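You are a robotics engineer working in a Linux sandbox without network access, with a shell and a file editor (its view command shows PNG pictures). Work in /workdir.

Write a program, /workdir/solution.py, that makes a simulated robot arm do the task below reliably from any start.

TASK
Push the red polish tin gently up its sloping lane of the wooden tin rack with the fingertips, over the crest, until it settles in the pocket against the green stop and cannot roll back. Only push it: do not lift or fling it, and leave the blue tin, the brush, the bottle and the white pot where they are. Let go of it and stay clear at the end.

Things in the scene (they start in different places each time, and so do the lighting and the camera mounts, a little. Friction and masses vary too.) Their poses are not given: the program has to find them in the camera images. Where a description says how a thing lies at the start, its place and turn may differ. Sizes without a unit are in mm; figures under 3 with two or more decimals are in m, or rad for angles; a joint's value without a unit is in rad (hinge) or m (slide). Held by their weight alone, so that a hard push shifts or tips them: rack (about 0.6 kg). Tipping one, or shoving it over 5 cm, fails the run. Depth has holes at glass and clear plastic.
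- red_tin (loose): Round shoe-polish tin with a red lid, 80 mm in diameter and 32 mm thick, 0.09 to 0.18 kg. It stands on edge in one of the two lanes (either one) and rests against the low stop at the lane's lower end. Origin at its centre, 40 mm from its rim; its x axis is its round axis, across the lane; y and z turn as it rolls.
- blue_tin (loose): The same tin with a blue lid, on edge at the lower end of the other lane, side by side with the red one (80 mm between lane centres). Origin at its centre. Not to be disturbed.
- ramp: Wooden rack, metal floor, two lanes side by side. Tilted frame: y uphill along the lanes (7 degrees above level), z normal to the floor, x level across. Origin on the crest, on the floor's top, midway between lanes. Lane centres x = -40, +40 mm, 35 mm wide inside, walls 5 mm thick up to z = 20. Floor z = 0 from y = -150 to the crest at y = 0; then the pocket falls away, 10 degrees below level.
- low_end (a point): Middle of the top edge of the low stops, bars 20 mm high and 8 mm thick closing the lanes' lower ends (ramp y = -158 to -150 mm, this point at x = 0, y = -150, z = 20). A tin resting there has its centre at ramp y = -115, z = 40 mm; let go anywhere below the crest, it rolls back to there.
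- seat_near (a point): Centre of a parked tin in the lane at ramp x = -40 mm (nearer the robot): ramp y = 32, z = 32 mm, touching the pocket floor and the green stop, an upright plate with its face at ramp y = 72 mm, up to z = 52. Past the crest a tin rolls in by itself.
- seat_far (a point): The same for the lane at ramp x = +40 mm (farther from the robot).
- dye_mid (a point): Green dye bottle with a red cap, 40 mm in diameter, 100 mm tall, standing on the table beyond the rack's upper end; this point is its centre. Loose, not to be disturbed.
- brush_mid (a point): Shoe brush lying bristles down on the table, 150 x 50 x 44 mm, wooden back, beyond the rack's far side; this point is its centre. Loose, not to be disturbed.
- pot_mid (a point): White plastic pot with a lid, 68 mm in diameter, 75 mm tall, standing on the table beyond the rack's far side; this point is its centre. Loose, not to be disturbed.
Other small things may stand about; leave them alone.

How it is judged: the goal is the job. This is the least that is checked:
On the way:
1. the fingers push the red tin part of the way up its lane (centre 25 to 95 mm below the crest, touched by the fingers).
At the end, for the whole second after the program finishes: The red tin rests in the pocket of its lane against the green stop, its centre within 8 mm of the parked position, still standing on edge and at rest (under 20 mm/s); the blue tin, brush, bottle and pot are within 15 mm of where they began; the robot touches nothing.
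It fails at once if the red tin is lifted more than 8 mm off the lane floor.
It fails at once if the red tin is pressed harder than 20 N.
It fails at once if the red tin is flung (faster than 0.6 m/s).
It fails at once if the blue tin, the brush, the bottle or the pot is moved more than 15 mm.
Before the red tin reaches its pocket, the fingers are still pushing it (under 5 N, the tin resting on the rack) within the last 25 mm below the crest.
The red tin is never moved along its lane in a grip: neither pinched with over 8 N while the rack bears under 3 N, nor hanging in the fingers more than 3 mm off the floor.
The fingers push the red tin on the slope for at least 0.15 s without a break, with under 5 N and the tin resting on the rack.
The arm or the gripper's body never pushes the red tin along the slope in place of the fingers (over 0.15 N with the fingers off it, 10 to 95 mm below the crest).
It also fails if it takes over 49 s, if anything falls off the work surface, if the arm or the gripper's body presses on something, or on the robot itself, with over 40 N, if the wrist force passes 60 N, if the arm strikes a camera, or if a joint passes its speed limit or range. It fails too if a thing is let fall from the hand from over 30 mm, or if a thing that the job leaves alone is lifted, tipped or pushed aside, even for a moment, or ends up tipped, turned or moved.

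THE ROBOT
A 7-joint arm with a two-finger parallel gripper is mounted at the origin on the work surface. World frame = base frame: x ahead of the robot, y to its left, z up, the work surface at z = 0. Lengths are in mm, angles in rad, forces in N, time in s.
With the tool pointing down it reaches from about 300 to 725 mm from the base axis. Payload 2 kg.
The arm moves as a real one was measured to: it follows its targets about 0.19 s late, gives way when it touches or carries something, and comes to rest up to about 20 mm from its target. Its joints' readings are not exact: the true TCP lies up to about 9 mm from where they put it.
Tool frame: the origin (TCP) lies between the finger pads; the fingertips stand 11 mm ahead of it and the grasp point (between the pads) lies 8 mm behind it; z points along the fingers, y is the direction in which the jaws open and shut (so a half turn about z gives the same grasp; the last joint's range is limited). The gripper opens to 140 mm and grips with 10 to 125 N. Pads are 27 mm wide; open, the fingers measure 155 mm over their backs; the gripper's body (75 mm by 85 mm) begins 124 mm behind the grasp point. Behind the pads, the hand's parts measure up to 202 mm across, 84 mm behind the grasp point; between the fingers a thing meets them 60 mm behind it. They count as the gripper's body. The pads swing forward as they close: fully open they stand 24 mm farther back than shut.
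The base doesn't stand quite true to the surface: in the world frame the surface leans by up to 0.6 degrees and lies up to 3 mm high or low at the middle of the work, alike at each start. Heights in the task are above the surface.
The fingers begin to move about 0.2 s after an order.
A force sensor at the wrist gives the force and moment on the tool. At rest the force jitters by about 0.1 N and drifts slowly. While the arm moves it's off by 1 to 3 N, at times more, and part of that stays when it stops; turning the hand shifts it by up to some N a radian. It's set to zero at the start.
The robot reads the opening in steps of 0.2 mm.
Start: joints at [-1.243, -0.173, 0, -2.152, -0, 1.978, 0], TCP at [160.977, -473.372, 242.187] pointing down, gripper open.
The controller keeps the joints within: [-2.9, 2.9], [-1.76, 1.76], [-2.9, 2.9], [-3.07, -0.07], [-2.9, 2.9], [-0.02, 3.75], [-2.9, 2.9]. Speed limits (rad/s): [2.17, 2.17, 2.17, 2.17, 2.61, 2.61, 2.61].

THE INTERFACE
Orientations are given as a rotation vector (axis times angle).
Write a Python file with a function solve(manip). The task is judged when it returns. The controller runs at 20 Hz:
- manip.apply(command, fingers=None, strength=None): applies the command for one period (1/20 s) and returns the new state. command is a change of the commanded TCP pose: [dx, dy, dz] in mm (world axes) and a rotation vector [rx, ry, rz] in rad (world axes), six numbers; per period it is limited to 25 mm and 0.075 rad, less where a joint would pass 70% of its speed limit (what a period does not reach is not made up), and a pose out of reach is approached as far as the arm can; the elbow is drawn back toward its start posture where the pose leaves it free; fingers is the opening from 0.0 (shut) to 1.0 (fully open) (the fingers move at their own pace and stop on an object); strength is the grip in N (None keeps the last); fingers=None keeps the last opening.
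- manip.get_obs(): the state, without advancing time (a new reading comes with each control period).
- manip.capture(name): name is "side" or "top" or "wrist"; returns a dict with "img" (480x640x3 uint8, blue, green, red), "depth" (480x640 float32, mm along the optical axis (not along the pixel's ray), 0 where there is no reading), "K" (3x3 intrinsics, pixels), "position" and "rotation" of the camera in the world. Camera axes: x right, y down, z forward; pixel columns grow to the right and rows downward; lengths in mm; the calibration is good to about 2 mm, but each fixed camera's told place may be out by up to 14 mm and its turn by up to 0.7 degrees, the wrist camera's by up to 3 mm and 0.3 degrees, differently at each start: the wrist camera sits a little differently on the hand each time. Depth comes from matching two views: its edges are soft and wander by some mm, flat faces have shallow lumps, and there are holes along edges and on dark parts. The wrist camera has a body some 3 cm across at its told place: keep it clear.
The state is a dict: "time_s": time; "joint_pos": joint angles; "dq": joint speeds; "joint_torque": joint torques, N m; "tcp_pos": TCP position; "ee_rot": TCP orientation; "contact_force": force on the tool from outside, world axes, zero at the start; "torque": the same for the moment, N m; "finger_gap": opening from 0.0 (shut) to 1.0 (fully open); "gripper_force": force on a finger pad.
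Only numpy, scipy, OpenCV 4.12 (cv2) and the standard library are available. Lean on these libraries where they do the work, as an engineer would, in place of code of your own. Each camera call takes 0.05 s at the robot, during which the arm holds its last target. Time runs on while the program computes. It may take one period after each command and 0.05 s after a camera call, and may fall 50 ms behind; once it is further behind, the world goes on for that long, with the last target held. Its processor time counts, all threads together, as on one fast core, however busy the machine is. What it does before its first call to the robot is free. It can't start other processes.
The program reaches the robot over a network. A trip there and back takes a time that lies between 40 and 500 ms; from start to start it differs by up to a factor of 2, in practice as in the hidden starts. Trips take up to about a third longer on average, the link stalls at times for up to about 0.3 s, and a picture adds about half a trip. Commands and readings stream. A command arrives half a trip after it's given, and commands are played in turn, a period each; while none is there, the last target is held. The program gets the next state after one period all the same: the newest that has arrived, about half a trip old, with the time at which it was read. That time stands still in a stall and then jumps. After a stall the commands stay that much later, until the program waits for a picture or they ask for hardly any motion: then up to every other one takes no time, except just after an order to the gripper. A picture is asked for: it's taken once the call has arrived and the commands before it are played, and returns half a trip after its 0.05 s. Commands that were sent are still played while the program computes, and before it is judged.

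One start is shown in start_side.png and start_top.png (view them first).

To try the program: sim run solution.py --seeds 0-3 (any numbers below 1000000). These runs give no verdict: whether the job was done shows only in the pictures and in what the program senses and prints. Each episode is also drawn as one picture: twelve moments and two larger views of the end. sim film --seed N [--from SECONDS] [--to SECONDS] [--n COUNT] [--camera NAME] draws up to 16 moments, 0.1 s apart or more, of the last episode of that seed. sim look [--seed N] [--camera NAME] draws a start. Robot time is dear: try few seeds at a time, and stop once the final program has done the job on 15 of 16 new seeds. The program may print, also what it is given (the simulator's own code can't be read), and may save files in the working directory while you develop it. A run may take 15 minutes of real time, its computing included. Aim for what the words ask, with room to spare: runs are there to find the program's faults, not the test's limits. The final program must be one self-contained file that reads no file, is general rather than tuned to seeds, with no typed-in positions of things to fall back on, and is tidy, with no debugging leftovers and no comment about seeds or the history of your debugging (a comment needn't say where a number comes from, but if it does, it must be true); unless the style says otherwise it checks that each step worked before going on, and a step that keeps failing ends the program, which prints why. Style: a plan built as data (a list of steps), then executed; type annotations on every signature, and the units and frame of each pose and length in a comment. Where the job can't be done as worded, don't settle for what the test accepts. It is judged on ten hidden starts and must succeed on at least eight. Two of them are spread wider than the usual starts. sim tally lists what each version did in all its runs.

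View /workdir/start_side.png

View /workdir/start_top.png

```bash
cd /workdir; ls -la; sim --help; sim run --help; sim look --help; sim film --help; nproc; python3 -V
```

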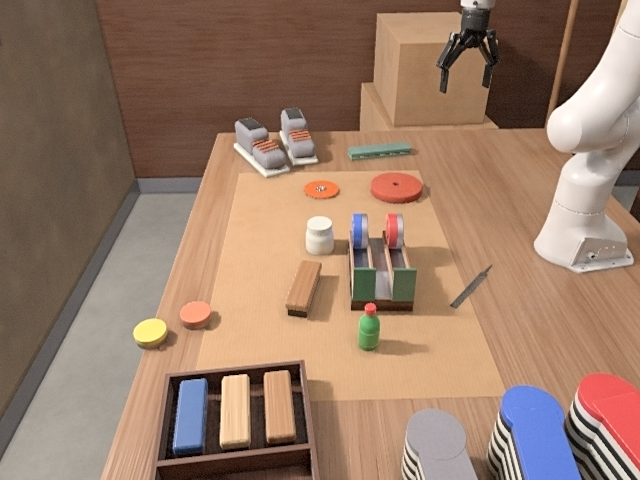

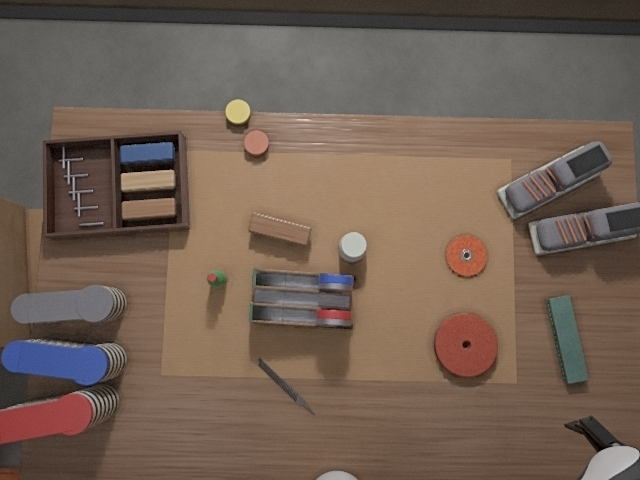

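```text
total 800
drwxr-xr-x  3 agent agent   4096 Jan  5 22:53 .
drwxr-xr-x 23 root  root    4096 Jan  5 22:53 ..
drwxr-xr-x  2 agent agent   4096 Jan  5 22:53 pics
-rw-r--r--  1 agent agent 424527 Jan  1  1970 start_side.png
-rw-r--r--  1 agent agent 380729 Jan  1  1970 start_top.png
usage: sim [-h] {run,look,film,tally} ...

positional arguments:
  {run,look,film,tally}

options:
  -h, --help            show this help message and exit
usage: sim run [-h] [--seeds SEEDS] [--film] program

positional arguments:
  program

options:
  -h, --help     show this help message and exit
  --seeds SEEDS
  --film
usage: sim look [-h] [--seed SEED] [--camera CAMERA]

options:
  -h, --help       show this help message and exit
  --seed SEED
  --camera CAMERA
usage: sim film [-h] [--seed SEED] [--from START] [--to STOP] [--n N]
                [--camera CAMERA]

options:
  -h, --help       show this help message and exit
  --seed SEED
  --from START
  --to STOP
  --n N
  --camera CAMERA
4
Python 3.13.15
```

```bash
cd /workdir; for s in 1 2 3 4 5 6; do sim look --seed $s --camera top; done; sim look --seed 1 --camera wrist; ls pics; sim tally; python3 -c "import matplotlib; print(matplotlib.__version__)"
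```

```text
picture: /workdir/pics/look_1.png
picture: /workdir/pics/look_2.png
picture: /workdir/pics/look_3.png
picture: /workdir/pics/look_4.png
picture: /workdir/pics/look_5.png
picture: /workdir/pics/look_6.png
picture: /workdir/pics/look_7.png
look_1.png
look_2.png
look_3.png
look_4.png
look_5.png
look_6.png
look_7.png
no runs yet
Traceback (most recent call last):
  File "<string>", line 1, in <module>
    import matplotlib; print(matplotlib.__version__)
    ^^^^^^^^^^^^^^^^^
ModuleNotFoundError: No module named 'matplotlib'
```

```bash
cd /workdir; python3 -c "
import cv2,numpy as np
im=[cv2.imread(f'pics/look_{i}.png') for i in range(1,8)]
print([i.shape for i in im])
cv2.imwrite('m.png',np.vstack([np.hstack(im[:3]),np.hstack(im[3:6])]))"
```

View /workdir/m.png

View /workdir/pics/look_7.png

```text
[(480, 640, 3), (480, 640, 3), (480, 640, 3), (480, 640, 3), (480, 640, 3), (480, 640, 3), (480, 640, 3)]
```

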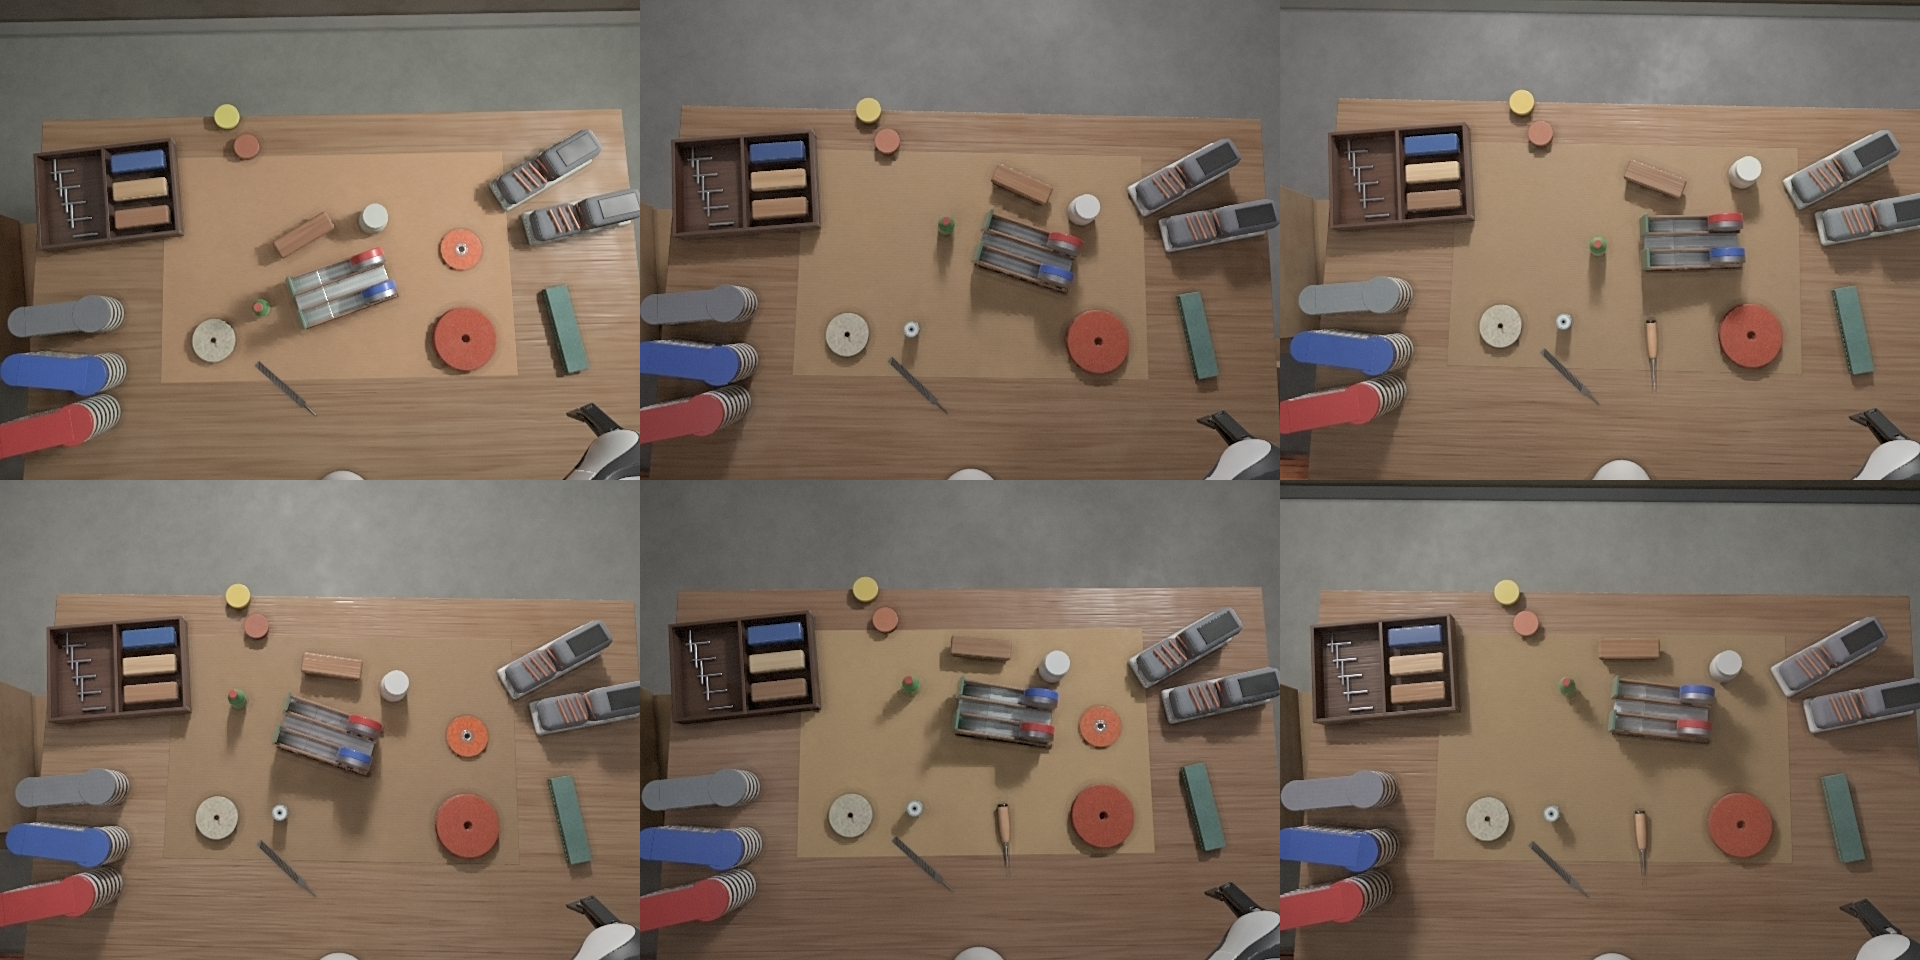

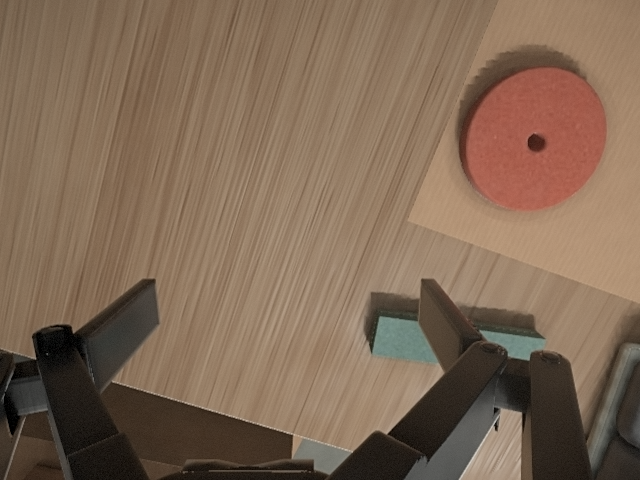

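```bash
cd /workdir; mkdir -p dev data; cat > dev/probe0.py <<'E'
import pickle, numpy as np, time
from scipy.spatial.transform import Rotation as R
def solve(manip):
    s=manip.get_obs(); print(s)
    d={'s':s}
    for n in ('top','side','wrist'):
        d[n]=manip.capture(n); print(n,d[n]['K'],d[n]['position'],d[n]['rotation'],manip.get_obs()['time_s'], d[n].keys())
    for i in range(40):
        s=manip.apply([0]*6,fingers=0.0,strength=20); print(round(s['time_s'],3),s['finger_gap'],s['tcp_pos'],s['gripper_force'])
    d['wrist2']=manip.capture('wrist'); d['s2']=manip.get_obs()
    pickle.dump(d,open('/workdir/data/p0.pkl','wb'))
E
sim run dev/probe0.py --seeds 1
```

```text
seed 1: ran (4.18 s)
  peaks (forces smoothed over 0.04 s; joint_speed as a share of its limit): {'wrist_N': 0.34, 'joint_speed': 0.0}
  printed:
    {'time_s': 0.0, 'joint_pos': array([-1.24299915e+00, -1.68660928e-01,  8.54136469e-07, -2.15197580e+00,
            9.95825816e-07,  1.97834783e+00, -1.72784311e-06]), 'dq': array([-8.28491234e-04,  2.66091023e-05,  8.88533674e-04,  6.94619913e-04,
            6.48412558e-04,  3.33874455e-04,  3.96412840e-04]), 'joint_torque': array([ -0.04355028, -26.29110277,  -0.21585311,  24.35723974,
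             0.65692367,   2.68029926,   0.02767866]), 'tcp_pos': array([ 160.80564763, -472.86463421,  239.69278245]), 'ee_rot': array([-2.55177941,  1.82751717,  0.0063367 ]), 'contact_force': array([0., 0., 0.]), 'torque': array([ 0.00291479, -0.00666891,  0.00197307]), 'gripper_force': 0.0, 'finger_gap': 0.9997499999999999}
    top [[549.85481929   0.         317.33437017]
     [  0.         549.85481929 241.78903158]
     [  0.           0.           1.        ]] [ 409.87217993   51.11744418 1350.18249954] [-2.1197109   2.16397488 -0.14032656] 0.15 dict_keys(['img', 'depth', 'K', 'position', 'rotation'])
    side [[519.30967327   0.         322.36241457]
     [  0.         519.30967327 231.96903994]
     [  0.           0.           1.        ]] [ 629.27945033 1006.93501258  728.72415503] [-0.07266483 -2.76567478  1.47371354] 0.3833 dict_keys(['img', 'depth', 'K', 'position', 'rotation'])
    wrist [[399.12728958   0.         320.29226567]
     [  0.         399.12728958 239.88343467]
     [  0.           0.           1.        ]] [ 148.29052644 -388.97138444  454.09856656] [2.85620855 0.47245815 0.05916732] 0.5917 dict_keys(['img', 'depth', 'K', 'position', 'rotation'])
    0.633 0.9997499999999999 [ 160.81017121 -472.86250761  239.69473809] 0.0
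    0.692 0.9997499999999999 [ 160.79962929 -472.86661947  239.69062054] 0.0
    0.733 0.9997499999999999 [ 160.80383732 -472.86347107  239.69383282] 0.0
    0.792 0.9997499999999999 [ 160.80465303 -472.86696617  239.6958331 ] 0.0
    0.842 0.9997499999999999 [ 160.80737104 -472.86547021  239.6962948 ] 0.0
    0.883 0.9997499999999999 [ 160.80390379 -472.86716009  239.69728907] 0.0
    0.942 0.9432857142857143 [ 160.80496799 -472.86420333  239.69326771] 0.0
    0.983 0.8702142857142856 [ 160.80234766 -472.86513412  239.68732609] 0.0
    1.033 0.7805357142857142 [ 160.80788861 -472.8663511   239.69280676] 0.0
    1.092 0.6764642857142856 [ 160.80480915 -472.86772505  239.69462492] 0.0
    1.133 0.6022857142857143 [ 160.80919928 -472.86447481  239.6873476 ] 0.0
    1.183 0.5126071428571428 [ 160.80496833 -472.86808536  239.68984649] 0.0
    1.233 0.42403571428571424 [ 160.80130629 -472.86567931  239.69018024] 0.0
    1.292 0.3199642857142857 [ 160.80746071 -472.86330375  239.6894    ] 0.0
    1.333 0.2446785714285714 [ 160.80717385 -472.86461838  239.6896715 ] 0.0
    1.383 0.15610714285714283 [ 160.80742786 -472.86087496  239.6869629 ] 0.0
    1.433 0.06642857142857142 [ 160.80620904 -472.86329399  239.68834781] 0.0
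    1.467 0.012178571428571427 [ 160.80345766 -472.86467857  239.69125715] 0.0
    1.533 0.0 [ 160.80637635 -472.86405393  239.69031921] 0.0
    1.583 0.0 [ 160.80645503 -472.86181657  239.68453009] 0.0
    1.633 0.0 [ 160.80179579 -472.8643634   239.68829094] 0.0
    1.692 0.0 [ 160.80663536 -472.86145188  239.68940904] 0.0
    1.733 0.0 [ 160.80350009 -472.865438    239.69236571] 0.0
    1.783 0.0 [ 160.80795801 -472.86708719  239.69546598] 0.0
    1.842 0.0 [ 160.8052611  -472.86672199  239.69384085] 0.0
    1.883 0.0 [ 160.80383403 -472.86221727  239.68860401] 0.0
    1.933 0.0 [ 160.80402857 -472.86083276  239.68426223] 0.0
    1.983 0.0 [ 160.80302889 -472.86444507  239.6918479 ] 0.0
    2.042 0.0 [ 160.80865081 -472.86210916  239.68785347] 0.0
    2.083 0.0 [ 160.80499349 -472.86309688  239.6882984 ] 0.0
    2.142 0.0 [ 160.80313156 -472.8650136   239.69009145] 0.0
    2.192 0.0 [ 160.80709256 -472.86406389  239.69021678] 0.0
    2.233 0.0 [ 160.80552897 -472.8613121   239.68787384] 0.0
    2.292 0.0 [ 160.80495072 -472.86480759  239.68867754] 0.0
    2.325 0.0 [ 160.80411942 -472.86444614  239.68792579] 0.0
    2.392 0.0 [ 160.80683452 -472.86678975  239.69251318] 0.0
    2.442 0.0 [ 160.80675825 -472.86227239  239.68679556] 0.0
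    2.483 0.0 [ 160.80579576 -472.86818164  239.6924978 ] 0.0
    2.533 0.0 [ 160.80191817 -472.86110188  239.68463165] 0.0
    2.575 0.0 [ 160.80683146 -472.86227327  239.68725932] 0.0
seed 1 drawn, picture: /workdir/pics/film_1_1.png
1 run
```

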